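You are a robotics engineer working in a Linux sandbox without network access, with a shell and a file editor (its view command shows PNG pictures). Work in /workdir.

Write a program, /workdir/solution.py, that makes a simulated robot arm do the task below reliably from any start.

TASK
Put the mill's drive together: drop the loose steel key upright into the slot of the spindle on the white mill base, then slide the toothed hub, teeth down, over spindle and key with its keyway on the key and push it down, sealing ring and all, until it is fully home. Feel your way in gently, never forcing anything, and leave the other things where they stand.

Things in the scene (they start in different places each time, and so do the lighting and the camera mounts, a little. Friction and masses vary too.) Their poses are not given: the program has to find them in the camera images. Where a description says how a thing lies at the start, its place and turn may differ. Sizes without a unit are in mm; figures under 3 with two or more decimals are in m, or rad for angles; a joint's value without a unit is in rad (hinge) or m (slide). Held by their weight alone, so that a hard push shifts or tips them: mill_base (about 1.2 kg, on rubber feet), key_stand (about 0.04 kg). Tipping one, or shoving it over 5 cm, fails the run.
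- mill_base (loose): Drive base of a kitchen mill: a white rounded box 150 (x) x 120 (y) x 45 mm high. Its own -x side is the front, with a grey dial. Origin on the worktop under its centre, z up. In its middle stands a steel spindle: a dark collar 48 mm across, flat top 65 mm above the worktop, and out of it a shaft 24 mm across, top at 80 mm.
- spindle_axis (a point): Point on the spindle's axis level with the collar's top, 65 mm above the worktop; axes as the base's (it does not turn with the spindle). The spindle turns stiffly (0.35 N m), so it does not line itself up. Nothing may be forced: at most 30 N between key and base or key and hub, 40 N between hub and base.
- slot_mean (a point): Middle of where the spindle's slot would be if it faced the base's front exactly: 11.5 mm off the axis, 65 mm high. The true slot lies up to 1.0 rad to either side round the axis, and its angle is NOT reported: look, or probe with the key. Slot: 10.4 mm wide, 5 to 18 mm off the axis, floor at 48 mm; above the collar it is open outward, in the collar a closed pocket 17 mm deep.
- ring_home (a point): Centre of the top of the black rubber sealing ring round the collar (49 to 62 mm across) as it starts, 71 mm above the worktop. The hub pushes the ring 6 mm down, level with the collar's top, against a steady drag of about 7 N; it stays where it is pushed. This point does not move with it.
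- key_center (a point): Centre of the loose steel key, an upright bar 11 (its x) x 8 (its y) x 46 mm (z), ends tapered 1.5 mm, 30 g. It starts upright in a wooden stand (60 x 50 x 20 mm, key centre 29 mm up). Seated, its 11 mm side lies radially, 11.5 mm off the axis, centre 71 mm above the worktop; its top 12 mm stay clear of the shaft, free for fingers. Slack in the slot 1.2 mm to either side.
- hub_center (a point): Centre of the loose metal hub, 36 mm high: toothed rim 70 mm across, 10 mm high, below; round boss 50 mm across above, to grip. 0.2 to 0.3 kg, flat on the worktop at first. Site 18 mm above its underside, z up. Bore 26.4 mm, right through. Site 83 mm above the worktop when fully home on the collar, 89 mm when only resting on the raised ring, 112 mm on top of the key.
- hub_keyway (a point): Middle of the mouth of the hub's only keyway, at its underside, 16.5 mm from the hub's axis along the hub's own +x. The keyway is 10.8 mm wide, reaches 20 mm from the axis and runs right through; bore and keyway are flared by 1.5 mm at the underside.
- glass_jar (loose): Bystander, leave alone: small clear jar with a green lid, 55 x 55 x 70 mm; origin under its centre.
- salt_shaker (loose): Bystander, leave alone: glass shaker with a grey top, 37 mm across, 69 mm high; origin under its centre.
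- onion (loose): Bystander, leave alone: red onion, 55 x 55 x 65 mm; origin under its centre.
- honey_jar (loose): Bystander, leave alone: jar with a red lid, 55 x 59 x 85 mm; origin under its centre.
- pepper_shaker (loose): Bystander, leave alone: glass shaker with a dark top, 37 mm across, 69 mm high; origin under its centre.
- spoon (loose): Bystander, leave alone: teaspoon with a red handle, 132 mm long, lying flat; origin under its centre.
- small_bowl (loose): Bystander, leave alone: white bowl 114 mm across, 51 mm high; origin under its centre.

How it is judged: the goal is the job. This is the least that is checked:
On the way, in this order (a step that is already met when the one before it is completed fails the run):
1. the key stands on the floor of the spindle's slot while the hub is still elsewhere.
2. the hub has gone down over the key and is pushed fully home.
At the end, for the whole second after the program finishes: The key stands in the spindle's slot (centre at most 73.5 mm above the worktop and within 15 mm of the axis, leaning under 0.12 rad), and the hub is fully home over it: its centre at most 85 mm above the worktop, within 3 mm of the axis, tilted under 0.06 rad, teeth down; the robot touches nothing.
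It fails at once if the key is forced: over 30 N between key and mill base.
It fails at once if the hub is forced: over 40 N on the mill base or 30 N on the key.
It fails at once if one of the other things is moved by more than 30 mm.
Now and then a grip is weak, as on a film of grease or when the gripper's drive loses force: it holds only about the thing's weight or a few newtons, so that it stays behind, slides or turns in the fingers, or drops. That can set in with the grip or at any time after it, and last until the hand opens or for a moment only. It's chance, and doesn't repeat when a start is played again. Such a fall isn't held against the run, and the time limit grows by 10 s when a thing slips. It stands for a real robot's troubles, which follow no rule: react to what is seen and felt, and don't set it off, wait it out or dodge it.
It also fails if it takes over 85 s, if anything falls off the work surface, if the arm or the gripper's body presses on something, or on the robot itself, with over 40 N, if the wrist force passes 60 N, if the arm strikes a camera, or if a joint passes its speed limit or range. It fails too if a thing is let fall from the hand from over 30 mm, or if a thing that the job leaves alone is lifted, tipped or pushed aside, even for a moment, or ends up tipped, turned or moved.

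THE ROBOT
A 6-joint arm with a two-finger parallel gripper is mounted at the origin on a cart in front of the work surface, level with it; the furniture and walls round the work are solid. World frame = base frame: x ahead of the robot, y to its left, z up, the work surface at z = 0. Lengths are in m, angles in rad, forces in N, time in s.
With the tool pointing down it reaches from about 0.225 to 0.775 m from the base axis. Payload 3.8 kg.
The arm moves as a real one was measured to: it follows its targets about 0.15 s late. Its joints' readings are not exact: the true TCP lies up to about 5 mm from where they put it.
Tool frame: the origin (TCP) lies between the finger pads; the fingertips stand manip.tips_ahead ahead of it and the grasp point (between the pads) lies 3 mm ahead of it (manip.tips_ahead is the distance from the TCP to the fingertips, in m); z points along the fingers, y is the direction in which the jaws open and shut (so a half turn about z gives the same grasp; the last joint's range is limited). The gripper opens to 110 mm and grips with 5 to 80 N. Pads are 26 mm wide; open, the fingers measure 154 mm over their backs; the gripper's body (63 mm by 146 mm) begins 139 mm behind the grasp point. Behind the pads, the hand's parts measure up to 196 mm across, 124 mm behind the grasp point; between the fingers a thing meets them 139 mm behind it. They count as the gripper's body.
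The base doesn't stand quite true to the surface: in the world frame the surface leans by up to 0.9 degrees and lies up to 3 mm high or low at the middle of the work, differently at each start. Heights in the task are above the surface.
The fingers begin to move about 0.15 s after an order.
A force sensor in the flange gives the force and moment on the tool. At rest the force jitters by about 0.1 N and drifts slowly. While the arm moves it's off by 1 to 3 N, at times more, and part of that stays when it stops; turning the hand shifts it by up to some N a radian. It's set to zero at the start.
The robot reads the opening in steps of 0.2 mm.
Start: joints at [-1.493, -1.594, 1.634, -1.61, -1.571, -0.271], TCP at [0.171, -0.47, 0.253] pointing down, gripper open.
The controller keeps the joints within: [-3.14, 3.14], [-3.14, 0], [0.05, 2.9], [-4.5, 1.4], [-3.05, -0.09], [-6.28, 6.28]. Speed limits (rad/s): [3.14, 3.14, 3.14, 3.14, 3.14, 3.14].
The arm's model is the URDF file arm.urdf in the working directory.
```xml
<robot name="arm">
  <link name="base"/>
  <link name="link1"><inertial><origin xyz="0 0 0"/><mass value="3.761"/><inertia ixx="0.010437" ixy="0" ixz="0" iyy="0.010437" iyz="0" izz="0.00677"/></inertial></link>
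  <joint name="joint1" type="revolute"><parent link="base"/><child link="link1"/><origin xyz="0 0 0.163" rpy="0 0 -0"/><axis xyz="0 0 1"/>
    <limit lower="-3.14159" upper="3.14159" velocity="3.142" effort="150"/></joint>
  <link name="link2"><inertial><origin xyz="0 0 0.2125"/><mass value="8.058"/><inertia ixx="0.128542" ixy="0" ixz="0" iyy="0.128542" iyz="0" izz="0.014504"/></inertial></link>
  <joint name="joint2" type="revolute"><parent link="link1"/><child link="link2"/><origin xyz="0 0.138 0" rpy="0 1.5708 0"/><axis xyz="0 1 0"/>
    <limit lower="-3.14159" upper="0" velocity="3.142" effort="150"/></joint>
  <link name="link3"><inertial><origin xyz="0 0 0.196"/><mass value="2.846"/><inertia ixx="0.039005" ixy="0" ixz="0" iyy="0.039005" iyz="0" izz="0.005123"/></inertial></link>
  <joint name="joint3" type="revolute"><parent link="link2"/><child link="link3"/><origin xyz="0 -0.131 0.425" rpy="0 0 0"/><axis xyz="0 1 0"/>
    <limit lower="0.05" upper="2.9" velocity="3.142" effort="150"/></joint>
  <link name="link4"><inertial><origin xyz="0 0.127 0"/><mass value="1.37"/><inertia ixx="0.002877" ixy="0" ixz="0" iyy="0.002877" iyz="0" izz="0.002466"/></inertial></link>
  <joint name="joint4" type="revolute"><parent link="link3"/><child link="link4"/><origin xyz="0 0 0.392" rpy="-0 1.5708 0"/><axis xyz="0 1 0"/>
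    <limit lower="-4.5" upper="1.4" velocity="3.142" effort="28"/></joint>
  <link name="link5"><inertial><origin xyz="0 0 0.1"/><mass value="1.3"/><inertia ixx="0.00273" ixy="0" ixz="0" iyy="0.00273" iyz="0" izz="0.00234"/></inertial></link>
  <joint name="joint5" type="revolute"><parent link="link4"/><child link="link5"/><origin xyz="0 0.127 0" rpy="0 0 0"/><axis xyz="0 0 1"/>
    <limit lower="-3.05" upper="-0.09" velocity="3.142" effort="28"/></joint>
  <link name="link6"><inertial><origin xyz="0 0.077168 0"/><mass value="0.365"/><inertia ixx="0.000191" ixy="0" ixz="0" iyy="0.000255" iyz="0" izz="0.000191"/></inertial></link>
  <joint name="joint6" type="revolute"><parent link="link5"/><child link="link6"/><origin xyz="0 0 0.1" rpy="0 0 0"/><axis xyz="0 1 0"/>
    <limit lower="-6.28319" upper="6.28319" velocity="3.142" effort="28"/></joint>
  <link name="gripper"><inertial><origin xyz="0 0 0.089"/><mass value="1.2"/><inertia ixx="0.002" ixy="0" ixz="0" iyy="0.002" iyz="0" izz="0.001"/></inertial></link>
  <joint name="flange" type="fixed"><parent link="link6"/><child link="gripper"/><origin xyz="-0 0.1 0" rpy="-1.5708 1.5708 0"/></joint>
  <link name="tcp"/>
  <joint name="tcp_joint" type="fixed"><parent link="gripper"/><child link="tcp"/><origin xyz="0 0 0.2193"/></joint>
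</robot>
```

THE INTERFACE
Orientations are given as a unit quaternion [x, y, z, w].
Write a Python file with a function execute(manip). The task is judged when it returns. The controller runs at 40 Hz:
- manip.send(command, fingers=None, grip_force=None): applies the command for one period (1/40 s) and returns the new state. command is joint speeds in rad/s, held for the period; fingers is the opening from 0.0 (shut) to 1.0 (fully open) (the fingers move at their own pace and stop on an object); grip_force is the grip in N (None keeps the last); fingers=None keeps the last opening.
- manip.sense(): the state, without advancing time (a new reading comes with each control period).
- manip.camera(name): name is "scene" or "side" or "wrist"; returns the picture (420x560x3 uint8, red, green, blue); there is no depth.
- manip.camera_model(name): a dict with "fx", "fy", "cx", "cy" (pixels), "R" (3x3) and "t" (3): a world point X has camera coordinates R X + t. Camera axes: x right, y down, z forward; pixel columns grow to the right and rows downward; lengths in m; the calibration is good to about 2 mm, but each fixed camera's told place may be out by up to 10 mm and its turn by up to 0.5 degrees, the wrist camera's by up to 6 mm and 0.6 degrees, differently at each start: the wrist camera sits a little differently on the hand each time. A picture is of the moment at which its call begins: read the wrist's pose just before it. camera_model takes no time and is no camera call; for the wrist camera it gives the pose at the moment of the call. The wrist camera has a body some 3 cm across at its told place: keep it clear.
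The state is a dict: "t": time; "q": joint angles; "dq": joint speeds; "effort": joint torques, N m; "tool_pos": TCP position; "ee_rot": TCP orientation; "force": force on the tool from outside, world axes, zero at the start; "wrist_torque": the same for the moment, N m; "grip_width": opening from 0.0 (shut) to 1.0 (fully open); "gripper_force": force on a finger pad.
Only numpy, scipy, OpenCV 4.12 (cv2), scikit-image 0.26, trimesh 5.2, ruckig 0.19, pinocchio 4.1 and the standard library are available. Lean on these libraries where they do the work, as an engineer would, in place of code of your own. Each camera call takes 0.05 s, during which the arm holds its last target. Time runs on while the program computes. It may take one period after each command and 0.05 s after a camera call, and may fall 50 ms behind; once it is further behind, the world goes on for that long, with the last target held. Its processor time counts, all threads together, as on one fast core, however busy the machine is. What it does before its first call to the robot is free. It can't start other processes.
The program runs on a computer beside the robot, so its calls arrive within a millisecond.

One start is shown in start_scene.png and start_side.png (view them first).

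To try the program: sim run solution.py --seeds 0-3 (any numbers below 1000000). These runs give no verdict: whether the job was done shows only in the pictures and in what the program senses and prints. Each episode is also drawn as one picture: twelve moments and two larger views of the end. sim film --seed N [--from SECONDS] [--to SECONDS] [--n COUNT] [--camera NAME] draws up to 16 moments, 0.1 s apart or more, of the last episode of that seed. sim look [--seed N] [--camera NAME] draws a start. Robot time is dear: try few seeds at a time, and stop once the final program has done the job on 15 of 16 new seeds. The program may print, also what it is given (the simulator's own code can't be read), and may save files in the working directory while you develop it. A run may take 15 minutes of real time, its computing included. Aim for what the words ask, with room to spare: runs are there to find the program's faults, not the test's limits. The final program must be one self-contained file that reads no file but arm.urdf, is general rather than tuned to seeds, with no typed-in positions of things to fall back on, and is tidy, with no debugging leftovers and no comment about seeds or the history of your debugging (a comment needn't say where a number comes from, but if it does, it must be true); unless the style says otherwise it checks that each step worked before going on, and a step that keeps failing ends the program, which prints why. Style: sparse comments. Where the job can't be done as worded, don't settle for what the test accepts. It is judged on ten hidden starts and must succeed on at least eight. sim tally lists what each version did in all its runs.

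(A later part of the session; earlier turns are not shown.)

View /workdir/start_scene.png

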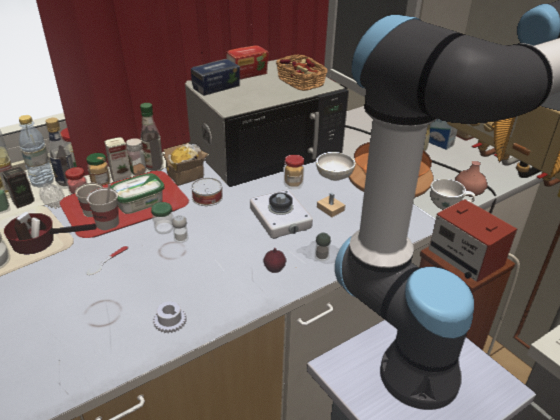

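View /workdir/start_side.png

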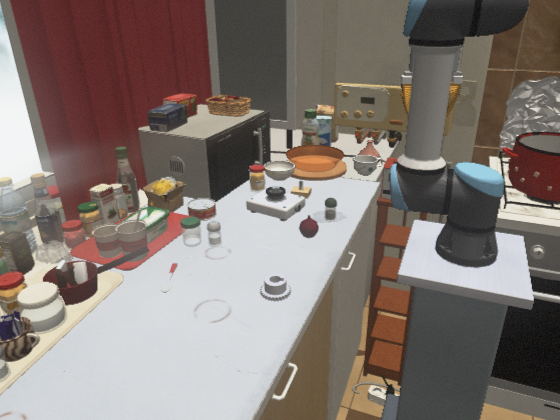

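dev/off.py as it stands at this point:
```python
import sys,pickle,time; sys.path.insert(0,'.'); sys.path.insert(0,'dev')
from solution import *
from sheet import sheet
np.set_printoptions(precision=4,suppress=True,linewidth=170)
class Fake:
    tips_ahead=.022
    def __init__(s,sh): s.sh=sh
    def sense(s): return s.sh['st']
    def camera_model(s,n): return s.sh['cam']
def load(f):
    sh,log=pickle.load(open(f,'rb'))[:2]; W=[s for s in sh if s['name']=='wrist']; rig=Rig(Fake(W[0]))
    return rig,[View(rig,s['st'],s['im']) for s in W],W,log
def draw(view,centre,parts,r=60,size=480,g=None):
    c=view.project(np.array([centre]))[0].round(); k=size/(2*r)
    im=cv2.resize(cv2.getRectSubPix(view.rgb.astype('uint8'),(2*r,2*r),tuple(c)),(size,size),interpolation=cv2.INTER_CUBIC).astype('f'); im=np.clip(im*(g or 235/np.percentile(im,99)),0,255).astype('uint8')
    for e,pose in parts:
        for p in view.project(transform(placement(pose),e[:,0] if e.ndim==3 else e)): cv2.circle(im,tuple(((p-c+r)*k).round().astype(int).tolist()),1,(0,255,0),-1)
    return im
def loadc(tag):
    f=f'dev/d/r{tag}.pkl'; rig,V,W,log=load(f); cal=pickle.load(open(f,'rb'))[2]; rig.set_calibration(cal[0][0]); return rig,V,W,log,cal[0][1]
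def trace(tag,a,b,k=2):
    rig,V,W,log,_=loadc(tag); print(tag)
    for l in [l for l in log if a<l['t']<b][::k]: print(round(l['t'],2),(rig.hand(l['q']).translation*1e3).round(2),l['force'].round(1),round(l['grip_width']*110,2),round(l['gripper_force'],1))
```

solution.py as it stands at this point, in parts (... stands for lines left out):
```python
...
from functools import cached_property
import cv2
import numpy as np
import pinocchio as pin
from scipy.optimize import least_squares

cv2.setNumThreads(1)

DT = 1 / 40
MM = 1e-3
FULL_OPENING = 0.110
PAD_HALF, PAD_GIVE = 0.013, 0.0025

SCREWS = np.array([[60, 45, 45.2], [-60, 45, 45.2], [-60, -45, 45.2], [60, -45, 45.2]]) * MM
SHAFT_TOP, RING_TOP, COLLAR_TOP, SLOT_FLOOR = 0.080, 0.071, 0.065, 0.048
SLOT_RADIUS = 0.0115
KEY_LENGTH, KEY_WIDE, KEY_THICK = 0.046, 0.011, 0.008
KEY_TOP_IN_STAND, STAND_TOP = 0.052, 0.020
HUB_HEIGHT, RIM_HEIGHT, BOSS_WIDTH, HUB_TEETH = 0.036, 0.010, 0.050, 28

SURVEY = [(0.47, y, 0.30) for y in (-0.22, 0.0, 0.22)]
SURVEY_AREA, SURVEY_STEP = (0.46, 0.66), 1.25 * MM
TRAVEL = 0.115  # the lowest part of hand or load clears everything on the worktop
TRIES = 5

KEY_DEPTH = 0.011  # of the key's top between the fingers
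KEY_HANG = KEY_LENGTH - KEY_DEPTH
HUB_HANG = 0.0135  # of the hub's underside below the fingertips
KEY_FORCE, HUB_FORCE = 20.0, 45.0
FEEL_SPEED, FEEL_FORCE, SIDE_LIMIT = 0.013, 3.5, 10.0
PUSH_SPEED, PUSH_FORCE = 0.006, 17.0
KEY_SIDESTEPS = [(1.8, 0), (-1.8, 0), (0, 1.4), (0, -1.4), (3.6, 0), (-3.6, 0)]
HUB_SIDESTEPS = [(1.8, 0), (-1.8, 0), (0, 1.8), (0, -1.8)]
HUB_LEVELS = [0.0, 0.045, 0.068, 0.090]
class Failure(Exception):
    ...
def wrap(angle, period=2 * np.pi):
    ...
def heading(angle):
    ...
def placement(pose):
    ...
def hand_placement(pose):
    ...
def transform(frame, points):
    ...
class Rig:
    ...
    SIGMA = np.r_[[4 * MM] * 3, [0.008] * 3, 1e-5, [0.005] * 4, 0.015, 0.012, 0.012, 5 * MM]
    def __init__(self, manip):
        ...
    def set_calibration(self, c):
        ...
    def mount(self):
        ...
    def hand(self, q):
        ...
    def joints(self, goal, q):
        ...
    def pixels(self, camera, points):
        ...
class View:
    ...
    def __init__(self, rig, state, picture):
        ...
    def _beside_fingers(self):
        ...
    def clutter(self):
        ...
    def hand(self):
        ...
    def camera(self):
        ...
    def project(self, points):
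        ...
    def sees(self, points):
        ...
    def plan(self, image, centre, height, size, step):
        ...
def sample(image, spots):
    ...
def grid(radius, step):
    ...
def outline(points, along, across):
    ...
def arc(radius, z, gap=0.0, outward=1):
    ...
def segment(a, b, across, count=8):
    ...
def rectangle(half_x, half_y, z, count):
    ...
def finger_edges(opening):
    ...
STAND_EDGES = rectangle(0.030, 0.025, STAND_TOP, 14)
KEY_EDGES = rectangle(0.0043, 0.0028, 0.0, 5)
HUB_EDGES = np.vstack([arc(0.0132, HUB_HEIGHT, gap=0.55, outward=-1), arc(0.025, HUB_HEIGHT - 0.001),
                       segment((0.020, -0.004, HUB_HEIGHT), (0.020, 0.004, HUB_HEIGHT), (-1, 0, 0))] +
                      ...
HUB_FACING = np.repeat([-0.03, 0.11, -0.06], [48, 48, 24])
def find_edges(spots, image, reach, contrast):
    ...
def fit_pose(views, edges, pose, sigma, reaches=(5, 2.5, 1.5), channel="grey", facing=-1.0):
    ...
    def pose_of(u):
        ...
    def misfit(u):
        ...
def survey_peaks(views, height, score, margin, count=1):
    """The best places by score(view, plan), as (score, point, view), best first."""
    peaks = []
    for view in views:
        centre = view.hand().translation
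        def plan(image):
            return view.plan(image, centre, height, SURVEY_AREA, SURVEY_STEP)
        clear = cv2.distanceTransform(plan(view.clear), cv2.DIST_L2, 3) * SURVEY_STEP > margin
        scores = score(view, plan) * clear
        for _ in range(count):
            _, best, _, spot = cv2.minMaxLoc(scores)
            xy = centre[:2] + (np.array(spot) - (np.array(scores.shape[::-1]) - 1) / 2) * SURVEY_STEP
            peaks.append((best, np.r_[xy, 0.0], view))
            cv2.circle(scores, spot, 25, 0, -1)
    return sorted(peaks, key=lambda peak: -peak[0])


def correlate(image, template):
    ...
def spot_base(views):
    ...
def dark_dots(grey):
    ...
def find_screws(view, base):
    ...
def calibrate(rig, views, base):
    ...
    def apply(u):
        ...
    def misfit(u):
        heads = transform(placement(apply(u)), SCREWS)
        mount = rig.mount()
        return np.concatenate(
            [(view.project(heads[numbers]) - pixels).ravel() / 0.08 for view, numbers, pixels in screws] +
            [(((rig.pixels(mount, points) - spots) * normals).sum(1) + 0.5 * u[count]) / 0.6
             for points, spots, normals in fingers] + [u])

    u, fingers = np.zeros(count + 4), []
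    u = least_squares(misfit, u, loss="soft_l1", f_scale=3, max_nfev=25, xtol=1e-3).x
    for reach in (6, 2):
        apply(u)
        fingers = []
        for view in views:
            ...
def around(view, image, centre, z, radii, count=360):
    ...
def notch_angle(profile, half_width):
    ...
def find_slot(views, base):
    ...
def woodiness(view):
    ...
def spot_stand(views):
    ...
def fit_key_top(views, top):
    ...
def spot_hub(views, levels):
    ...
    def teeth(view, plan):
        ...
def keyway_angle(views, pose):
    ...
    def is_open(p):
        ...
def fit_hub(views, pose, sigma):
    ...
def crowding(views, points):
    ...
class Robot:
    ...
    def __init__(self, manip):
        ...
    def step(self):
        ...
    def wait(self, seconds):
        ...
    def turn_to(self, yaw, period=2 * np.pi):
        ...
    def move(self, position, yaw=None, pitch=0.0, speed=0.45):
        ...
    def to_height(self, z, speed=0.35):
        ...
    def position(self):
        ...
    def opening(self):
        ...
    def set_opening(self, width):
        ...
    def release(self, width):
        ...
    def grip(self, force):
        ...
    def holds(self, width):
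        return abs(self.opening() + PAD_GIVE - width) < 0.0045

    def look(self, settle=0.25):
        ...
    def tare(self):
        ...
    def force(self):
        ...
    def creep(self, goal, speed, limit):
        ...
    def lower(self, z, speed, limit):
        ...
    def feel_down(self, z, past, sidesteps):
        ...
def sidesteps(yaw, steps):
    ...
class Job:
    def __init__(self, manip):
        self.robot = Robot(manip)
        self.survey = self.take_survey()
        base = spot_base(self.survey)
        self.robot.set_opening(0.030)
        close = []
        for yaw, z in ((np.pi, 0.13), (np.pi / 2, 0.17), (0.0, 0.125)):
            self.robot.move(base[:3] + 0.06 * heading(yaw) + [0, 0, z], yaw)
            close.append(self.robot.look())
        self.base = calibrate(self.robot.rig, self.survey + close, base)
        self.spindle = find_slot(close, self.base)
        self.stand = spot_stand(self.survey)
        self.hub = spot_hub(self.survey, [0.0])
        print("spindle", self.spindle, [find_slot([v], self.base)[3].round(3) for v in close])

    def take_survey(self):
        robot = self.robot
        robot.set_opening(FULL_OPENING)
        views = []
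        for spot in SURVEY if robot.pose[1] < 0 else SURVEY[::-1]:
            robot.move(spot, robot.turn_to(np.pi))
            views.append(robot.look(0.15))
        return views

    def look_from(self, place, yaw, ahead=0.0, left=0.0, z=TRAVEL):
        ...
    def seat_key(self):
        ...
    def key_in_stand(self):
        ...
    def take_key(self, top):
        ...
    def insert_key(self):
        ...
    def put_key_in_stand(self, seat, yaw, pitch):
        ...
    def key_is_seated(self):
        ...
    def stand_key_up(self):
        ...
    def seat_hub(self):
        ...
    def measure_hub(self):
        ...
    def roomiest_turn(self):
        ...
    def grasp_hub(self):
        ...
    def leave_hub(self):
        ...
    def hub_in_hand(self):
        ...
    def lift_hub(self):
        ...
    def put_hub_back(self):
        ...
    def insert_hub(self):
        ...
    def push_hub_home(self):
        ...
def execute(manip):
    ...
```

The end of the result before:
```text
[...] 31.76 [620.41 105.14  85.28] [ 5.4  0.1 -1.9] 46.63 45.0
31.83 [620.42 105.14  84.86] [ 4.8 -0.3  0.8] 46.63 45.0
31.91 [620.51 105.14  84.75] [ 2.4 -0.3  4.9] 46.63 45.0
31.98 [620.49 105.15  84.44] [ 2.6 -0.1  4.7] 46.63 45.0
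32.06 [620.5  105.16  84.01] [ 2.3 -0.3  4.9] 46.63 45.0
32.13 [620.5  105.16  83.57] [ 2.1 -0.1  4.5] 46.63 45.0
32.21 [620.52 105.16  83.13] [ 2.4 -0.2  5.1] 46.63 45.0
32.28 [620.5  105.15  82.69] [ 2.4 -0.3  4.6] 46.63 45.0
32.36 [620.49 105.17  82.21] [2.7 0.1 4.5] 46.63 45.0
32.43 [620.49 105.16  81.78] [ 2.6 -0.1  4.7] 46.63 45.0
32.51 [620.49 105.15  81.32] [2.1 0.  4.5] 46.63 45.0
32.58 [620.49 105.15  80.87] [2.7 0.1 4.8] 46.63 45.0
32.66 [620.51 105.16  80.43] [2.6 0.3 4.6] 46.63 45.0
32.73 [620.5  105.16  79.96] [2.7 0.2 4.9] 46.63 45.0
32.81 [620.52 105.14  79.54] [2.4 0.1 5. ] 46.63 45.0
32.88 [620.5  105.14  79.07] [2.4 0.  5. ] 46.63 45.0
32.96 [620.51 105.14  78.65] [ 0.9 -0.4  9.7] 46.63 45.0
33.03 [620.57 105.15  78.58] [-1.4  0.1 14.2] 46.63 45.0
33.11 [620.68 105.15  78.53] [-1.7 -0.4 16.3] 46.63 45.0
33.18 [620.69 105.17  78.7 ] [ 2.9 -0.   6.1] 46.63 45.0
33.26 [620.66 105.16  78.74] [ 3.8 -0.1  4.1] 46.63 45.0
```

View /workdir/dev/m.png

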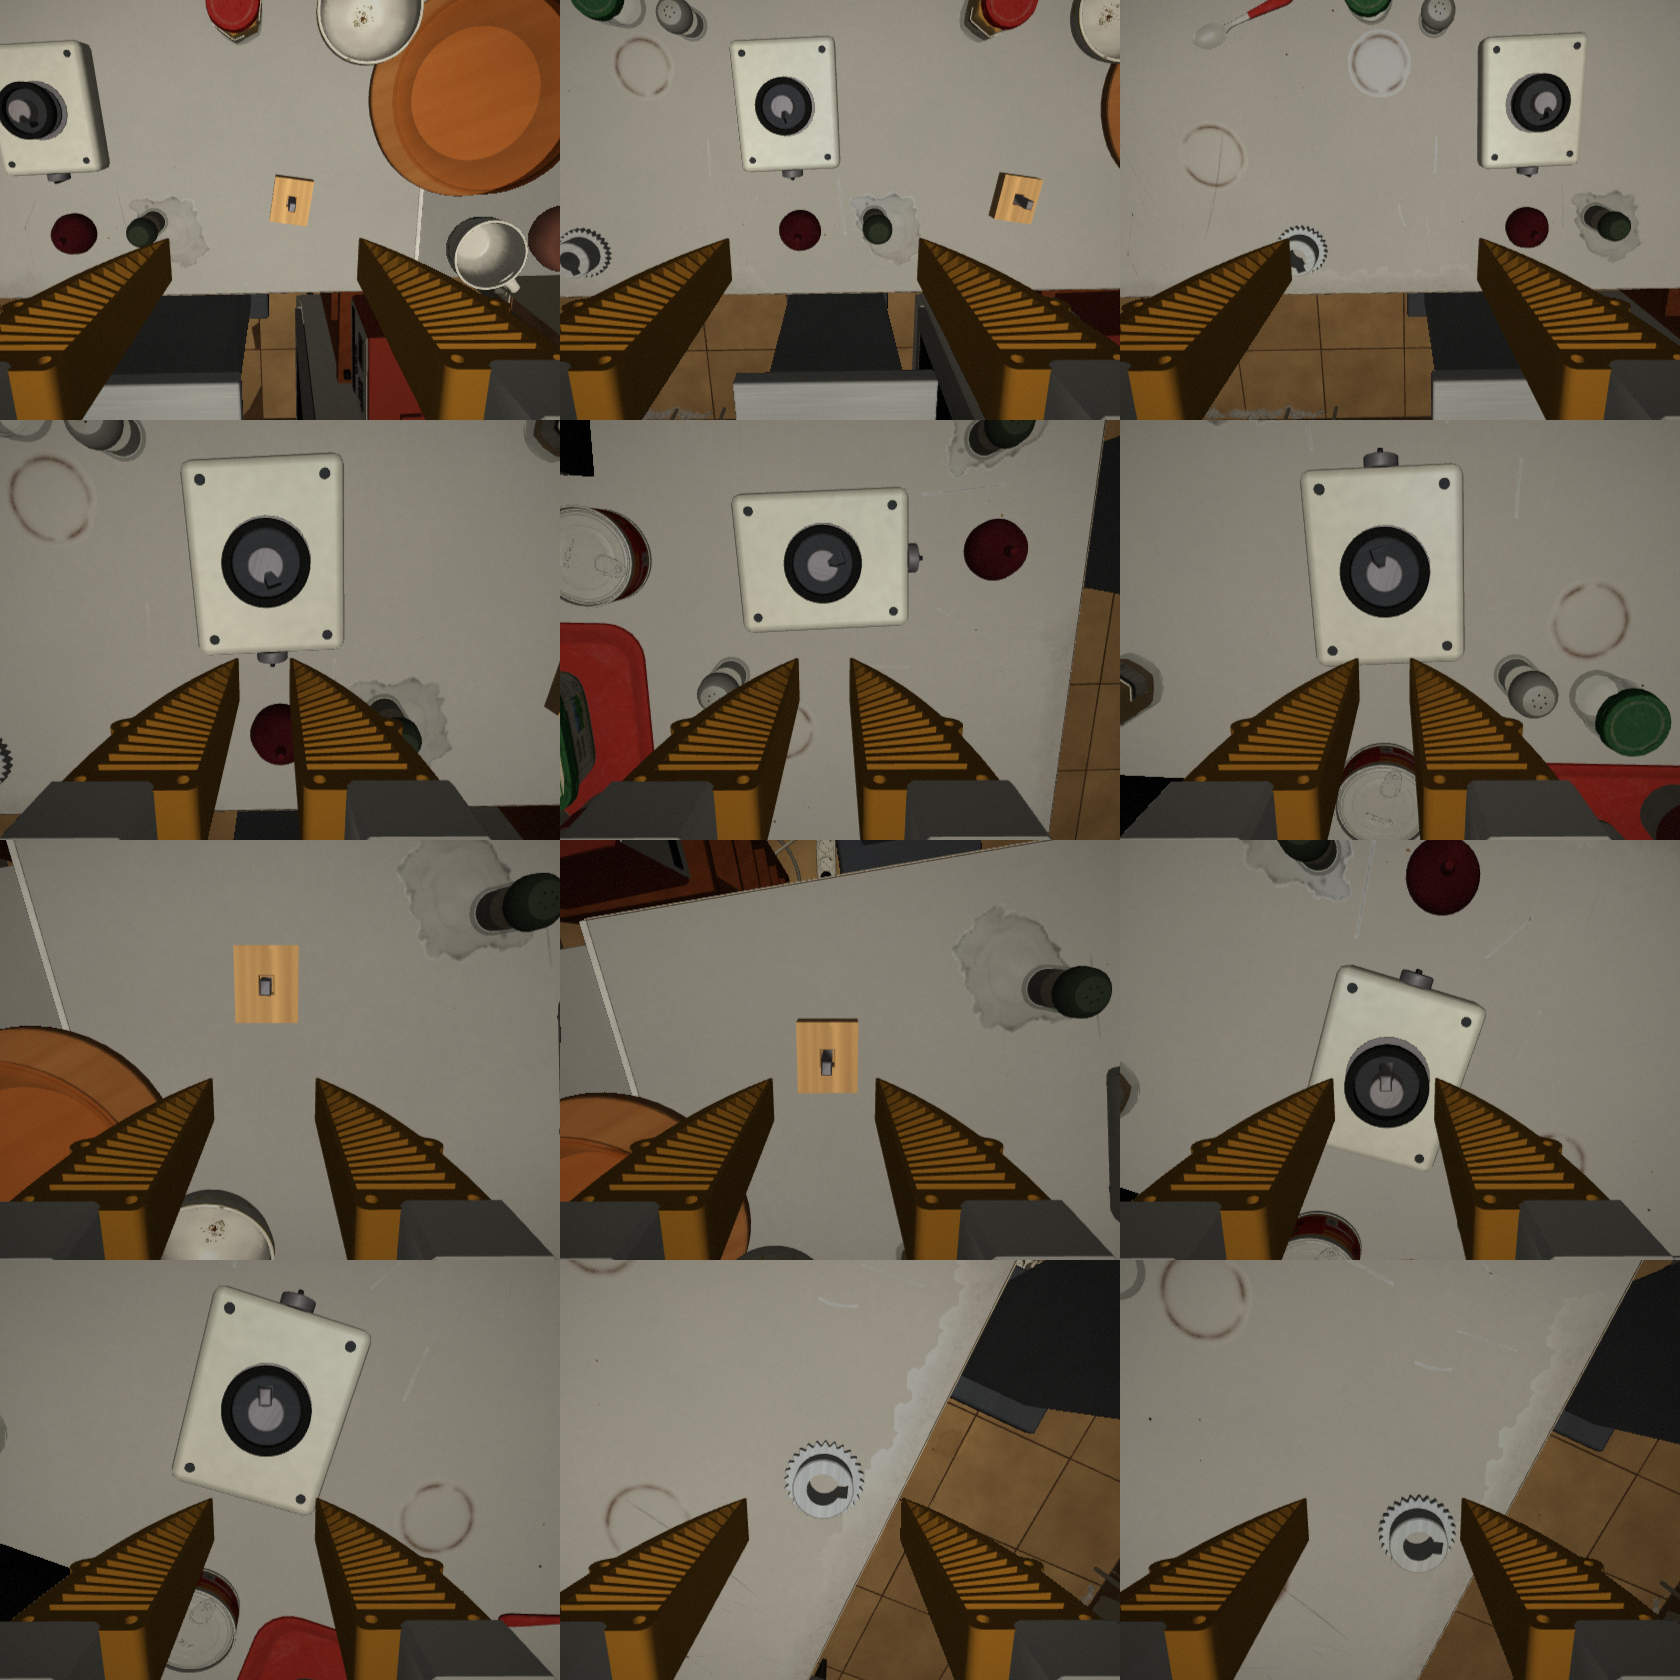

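```bash
cd /workdir; python3 -c "
import sys; sys.path.insert(0,'dev')
from off import *
trace('1963',11.7,14.5,4)"
python3 - <<'E'
s=open('/workdir/solution.py').read()
s=s.replace("SURVEY = [(0.47, y, 0.30) for y in (-0.22, 0.0, 0.22)]","SURVEY = [(0.48, y, 0.32) for y in (-0.22, 0.0, 0.22)]")
s=s.replace("SURVEY_AREA, SURVEY_STEP = (0.46, 0.66)","SURVEY_AREA, SURVEY_STEP = (0.48, 0.72)")
s=s.replace("        robot.set_opening(FULL_OPENING)\n        views","        robot.set_opening(0.0)\n        views")
s=s.replace('''        self.robot.set_opening(0.030)
        close = []
        for yaw, z in ((np.pi, 0.13), (np.pi / 2, 0.17), (0.0, 0.125)):
''','''        close = []
        for yaw, z, opening in ((np.pi, 0.13, FULL_OPENING), (np.pi / 2, 0.17, 0.030), (0.0, 0.125, 0.090)):
            self.robot.set_opening(opening)
''')
s=s.replace('''        for view in views:
            edges = finger_edges''','''        for view in (view for view in views if view.opening > 0.02):
            edges = finger_edges''')
s=s.replace("return abs(self.opening() + PAD_GIVE - width) < 0.0045","return max(width - PAD_GIVE, 0.0008) < self.opening() < width + 0.002").replace("PAD_HALF, PAD_GIVE = 0.013, 0.0025","PAD_HALF, PAD_GIVE = 0.013, 0.009")
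open('/workdir/solution.py','w').write(s)
E
cat > dev/drop.py <<'E'

def execute(manip):
    job = Job(manip); r = job.robot
    job.take_key(job.key_in_stand())
    p = 0.55*job.stand[:3]+0.45*job.spindle[:3]
    cands=np.array([[x,y,0] for x in np.arange(.42,.6,.02) for y in np.arange(-.3,.3,.02)])
    disc=np.array([[a,b,0] for a in np.arange(-.06,.061,.015) for b in np.arange(-.06,.061,.015)])
    p=cands[(crowding(job.survey,cands[:,None]+disc)+.1*np.linalg.norm(cands-p,axis=1)).argmin()]
    r.move(p+[0,0,.15]); r.move(p+[0,0,.04],pitch=.5); r.wait(.3); r.release(.04); r.wait(.5); r.move(p+[0,0,.15])
    print('dropped at',p)
    job.take_survey()
    r.set_opening(.09)
    for a,l in ((.07,0),(.07,.08),(0,0),(.07,-.08),(.12,0)): job.look_from(p,np.pi,a,l)
E
cat solution.py dev/drop.py dev/wrap.py > dev/run.py; sim run dev/run.py --seeds 5-6
```

```text
1963
11.72 [ 440.06 -244.11   47.06] [-0.8 -2.  -0.2] 24.09 0.0
11.82 [ 440.01 -244.04   43.18] [-0.8 -2.5 -1.2] 24.09 0.0
11.92 [ 439.99 -244.01   41.29] [-0.2 -2.2 -0.4] 24.09 0.0
12.02 [ 440.01 -244.03   40.78] [-0.5 -2.3 -0.2] 15.03 0.0
12.12 [ 440.04 -244.1    40.68] [-0.5 -2.   0.6] 5.3 20.0
12.22 [ 440.09 -244.09   40.69] [-0.7 -2.2  0.5] 5.3 20.0
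12.32 [ 440.01 -244.04   40.82] [-0.5 -2.1 -1. ] 5.3 20.0
12.42 [ 439.87 -243.94   43.2 ] [-0.3 -2.2 -1.6] 5.3 20.0
12.52 [ 439.87 -243.94   50.39] [-0.5 -2.7 -1.5] 5.3 20.0
12.62 [ 439.97 -244.     62.41] [-0.  -2.4 -1.6] 4.42 15.2
12.72 [ 440.08 -244.12   78.1 ] [-0.4 -1.2 -0.7] 6.85 1.9
12.82 [ 440.19 -244.2    95.75] [-0.9 -2.5 -1.2] 1.33 20.0
12.92 [ 440.28 -244.26  113.36] [ 0.9 -1.9 -0.7] 1.33 20.0
13.02 [ 440.28 -244.3   128.89] [ 0.  -2.1 -0. ] 1.33 20.0
13.12 [ 440.29 -244.29  140.59] [-0.9 -2.6 -0.1] 1.33 20.0
13.22 [ 440.29 -244.16  147.14] [-0.9 -2.8  0. ] 1.33 20.0
13.32 [ 440.86 -242.22  149.25] [-1.4 -3.8 -0.1] 1.33 20.0
13.42 [ 443.51 -235.14  149.77] [-1.5 -4.  -0.1] 1.33 20.0
13.52 [ 448.66 -221.79  149.9 ] [-1.1 -4.1 -1.6] 1.33 20.0
13.62 [ 456.17 -202.44  149.92] [-1.1 -4.4 -1.7] 1.33 20.0
13.72 [ 465.7  -177.98  149.97] [-1.8 -3.8 -0.8] 1.33 20.0
13.82 [ 476.67 -149.6   149.99] [-0.2 -4.3 -0.6] 1.33 20.0
13.92 [ 488.55 -118.72  149.95] [-0.1 -2.4 -0.9] 1.33 20.0
14.02 [500.76 -86.86 150.03] [-1.6 -1.7  0.3] 1.33 20.0
14.12 [512.61 -55.57 150.04] [-1.8 -1.7 -0.7] 1.33 20.0
14.22 [523.57 -26.46 150.05] [-0.1 -1.9 -0.8] 1.33 20.0
14.32 [533.16  -0.96 150.08] [ 0.5 -1.4 -0.3] 1.33 20.0
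14.42 [540.77  19.61 150.01] [ 0.3 -1.  -0.2] 1.33 20.0
seed 5: ran (28.09 s, 0.22 s of it while the program computed)
  peaks (forces smoothed over 0.04 s; joint_speed as a share of its limit): {'wrist_N': 1.96, 'joint_speed': 0.71}
  printed:
    cal 0.033508444463350884 [-0.64  0.95 -0.21  0.19  0.05 -0.51 -0.    0.23  0.38  0.99  0.27  0.97 -0.95  0.18  0.41 -0.39 -0.72  0.62 -0.5 ] [3, 3, 4, 4, 4, 4] [48, 48, 48]
    stand [np.float64(1.0)]
    hub 0.062 [ 0.436 -0.241  0.   ] 1.0
    spindle [0.4591 0.0801 0.     3.043  0.     0.    ] [np.float64(3.045), np.float64(3.031), np.float64(3.053)]
    stand [0.3694 0.3552 0.0008 3.1148 0.     0.    ] 1.0
    key top [-0.0004 -0.      0.0001  0.      0.      0.    ] 1.0
    grip 0.005303891402714932 20.00013410579413 12.0167
    dropped at [0.42 0.24 0.  ]
    tag 3132 end 26.7917
seed 6: ran (27.63 s, 0.21 s of it while the program computed)
  peaks (forces smoothed over 0.04 s; joint_speed as a share of its limit): {'wrist_N': 1.95, 'joint_speed': 0.71}
  printed:
    cal 0.02715162856938491 [-0.78 -0.43  1.16  0.69  0.35  0.34 -0.    0.48  0.14  1.06  0.2   1.1  -0.12 -0.9  -0.27 -0.47 -0.13  0.37 -0.2 ] [4, 4, 4, 4, 4, 4] [46, 48, 48]
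    stand [np.float64(1.0)]
    hub 0.049 [ 0.398 -0.315  0.   ] 1.0
    spindle [ 0.51   -0.0361  0.      2.5029  0.      0.    ] [np.float64(2.52), np.float64(2.492), np.float64(2.497)]
    stand [0.5191 0.1857 0.0006 2.9551 0.     0.    ] 1.0
    key top [-0.0003  0.0001  0.0006  0.      0.      0.    ] 0.95
    grip 0.005303891402714932 20.000085923820734 12.0333
    dropped at [0.52 0.1  0.  ]
    tag 4254 end 26.3333
seed 5 drawn, picture: /workdir/pics/film_10_5.png
seed 6 drawn, picture: /workdir/pics/film_10_6.png
2 run
```

```bash
cd /workdir; cat > dev/t4.py <<'E'
from off import *
ims=[];big=[]
for tag,p in (('3132',[.42,.24,0]),('4254',[.52,.1,0])):
    rig,V,W,log,_=loadc(tag); print(len(V))
    ims+=[draw(v,np.array(p),[],65,400) for v in V[8:16]]; big+=[w['im'] for w in W[8:11]]
sheet(ims,'dev/m.png',4); sheet(big,'dev/m2.png',3)
E
python3 dev/t4.py
```

View /workdir/dev/m.png

View /workdir/dev/m2.png

```text
16
16
```

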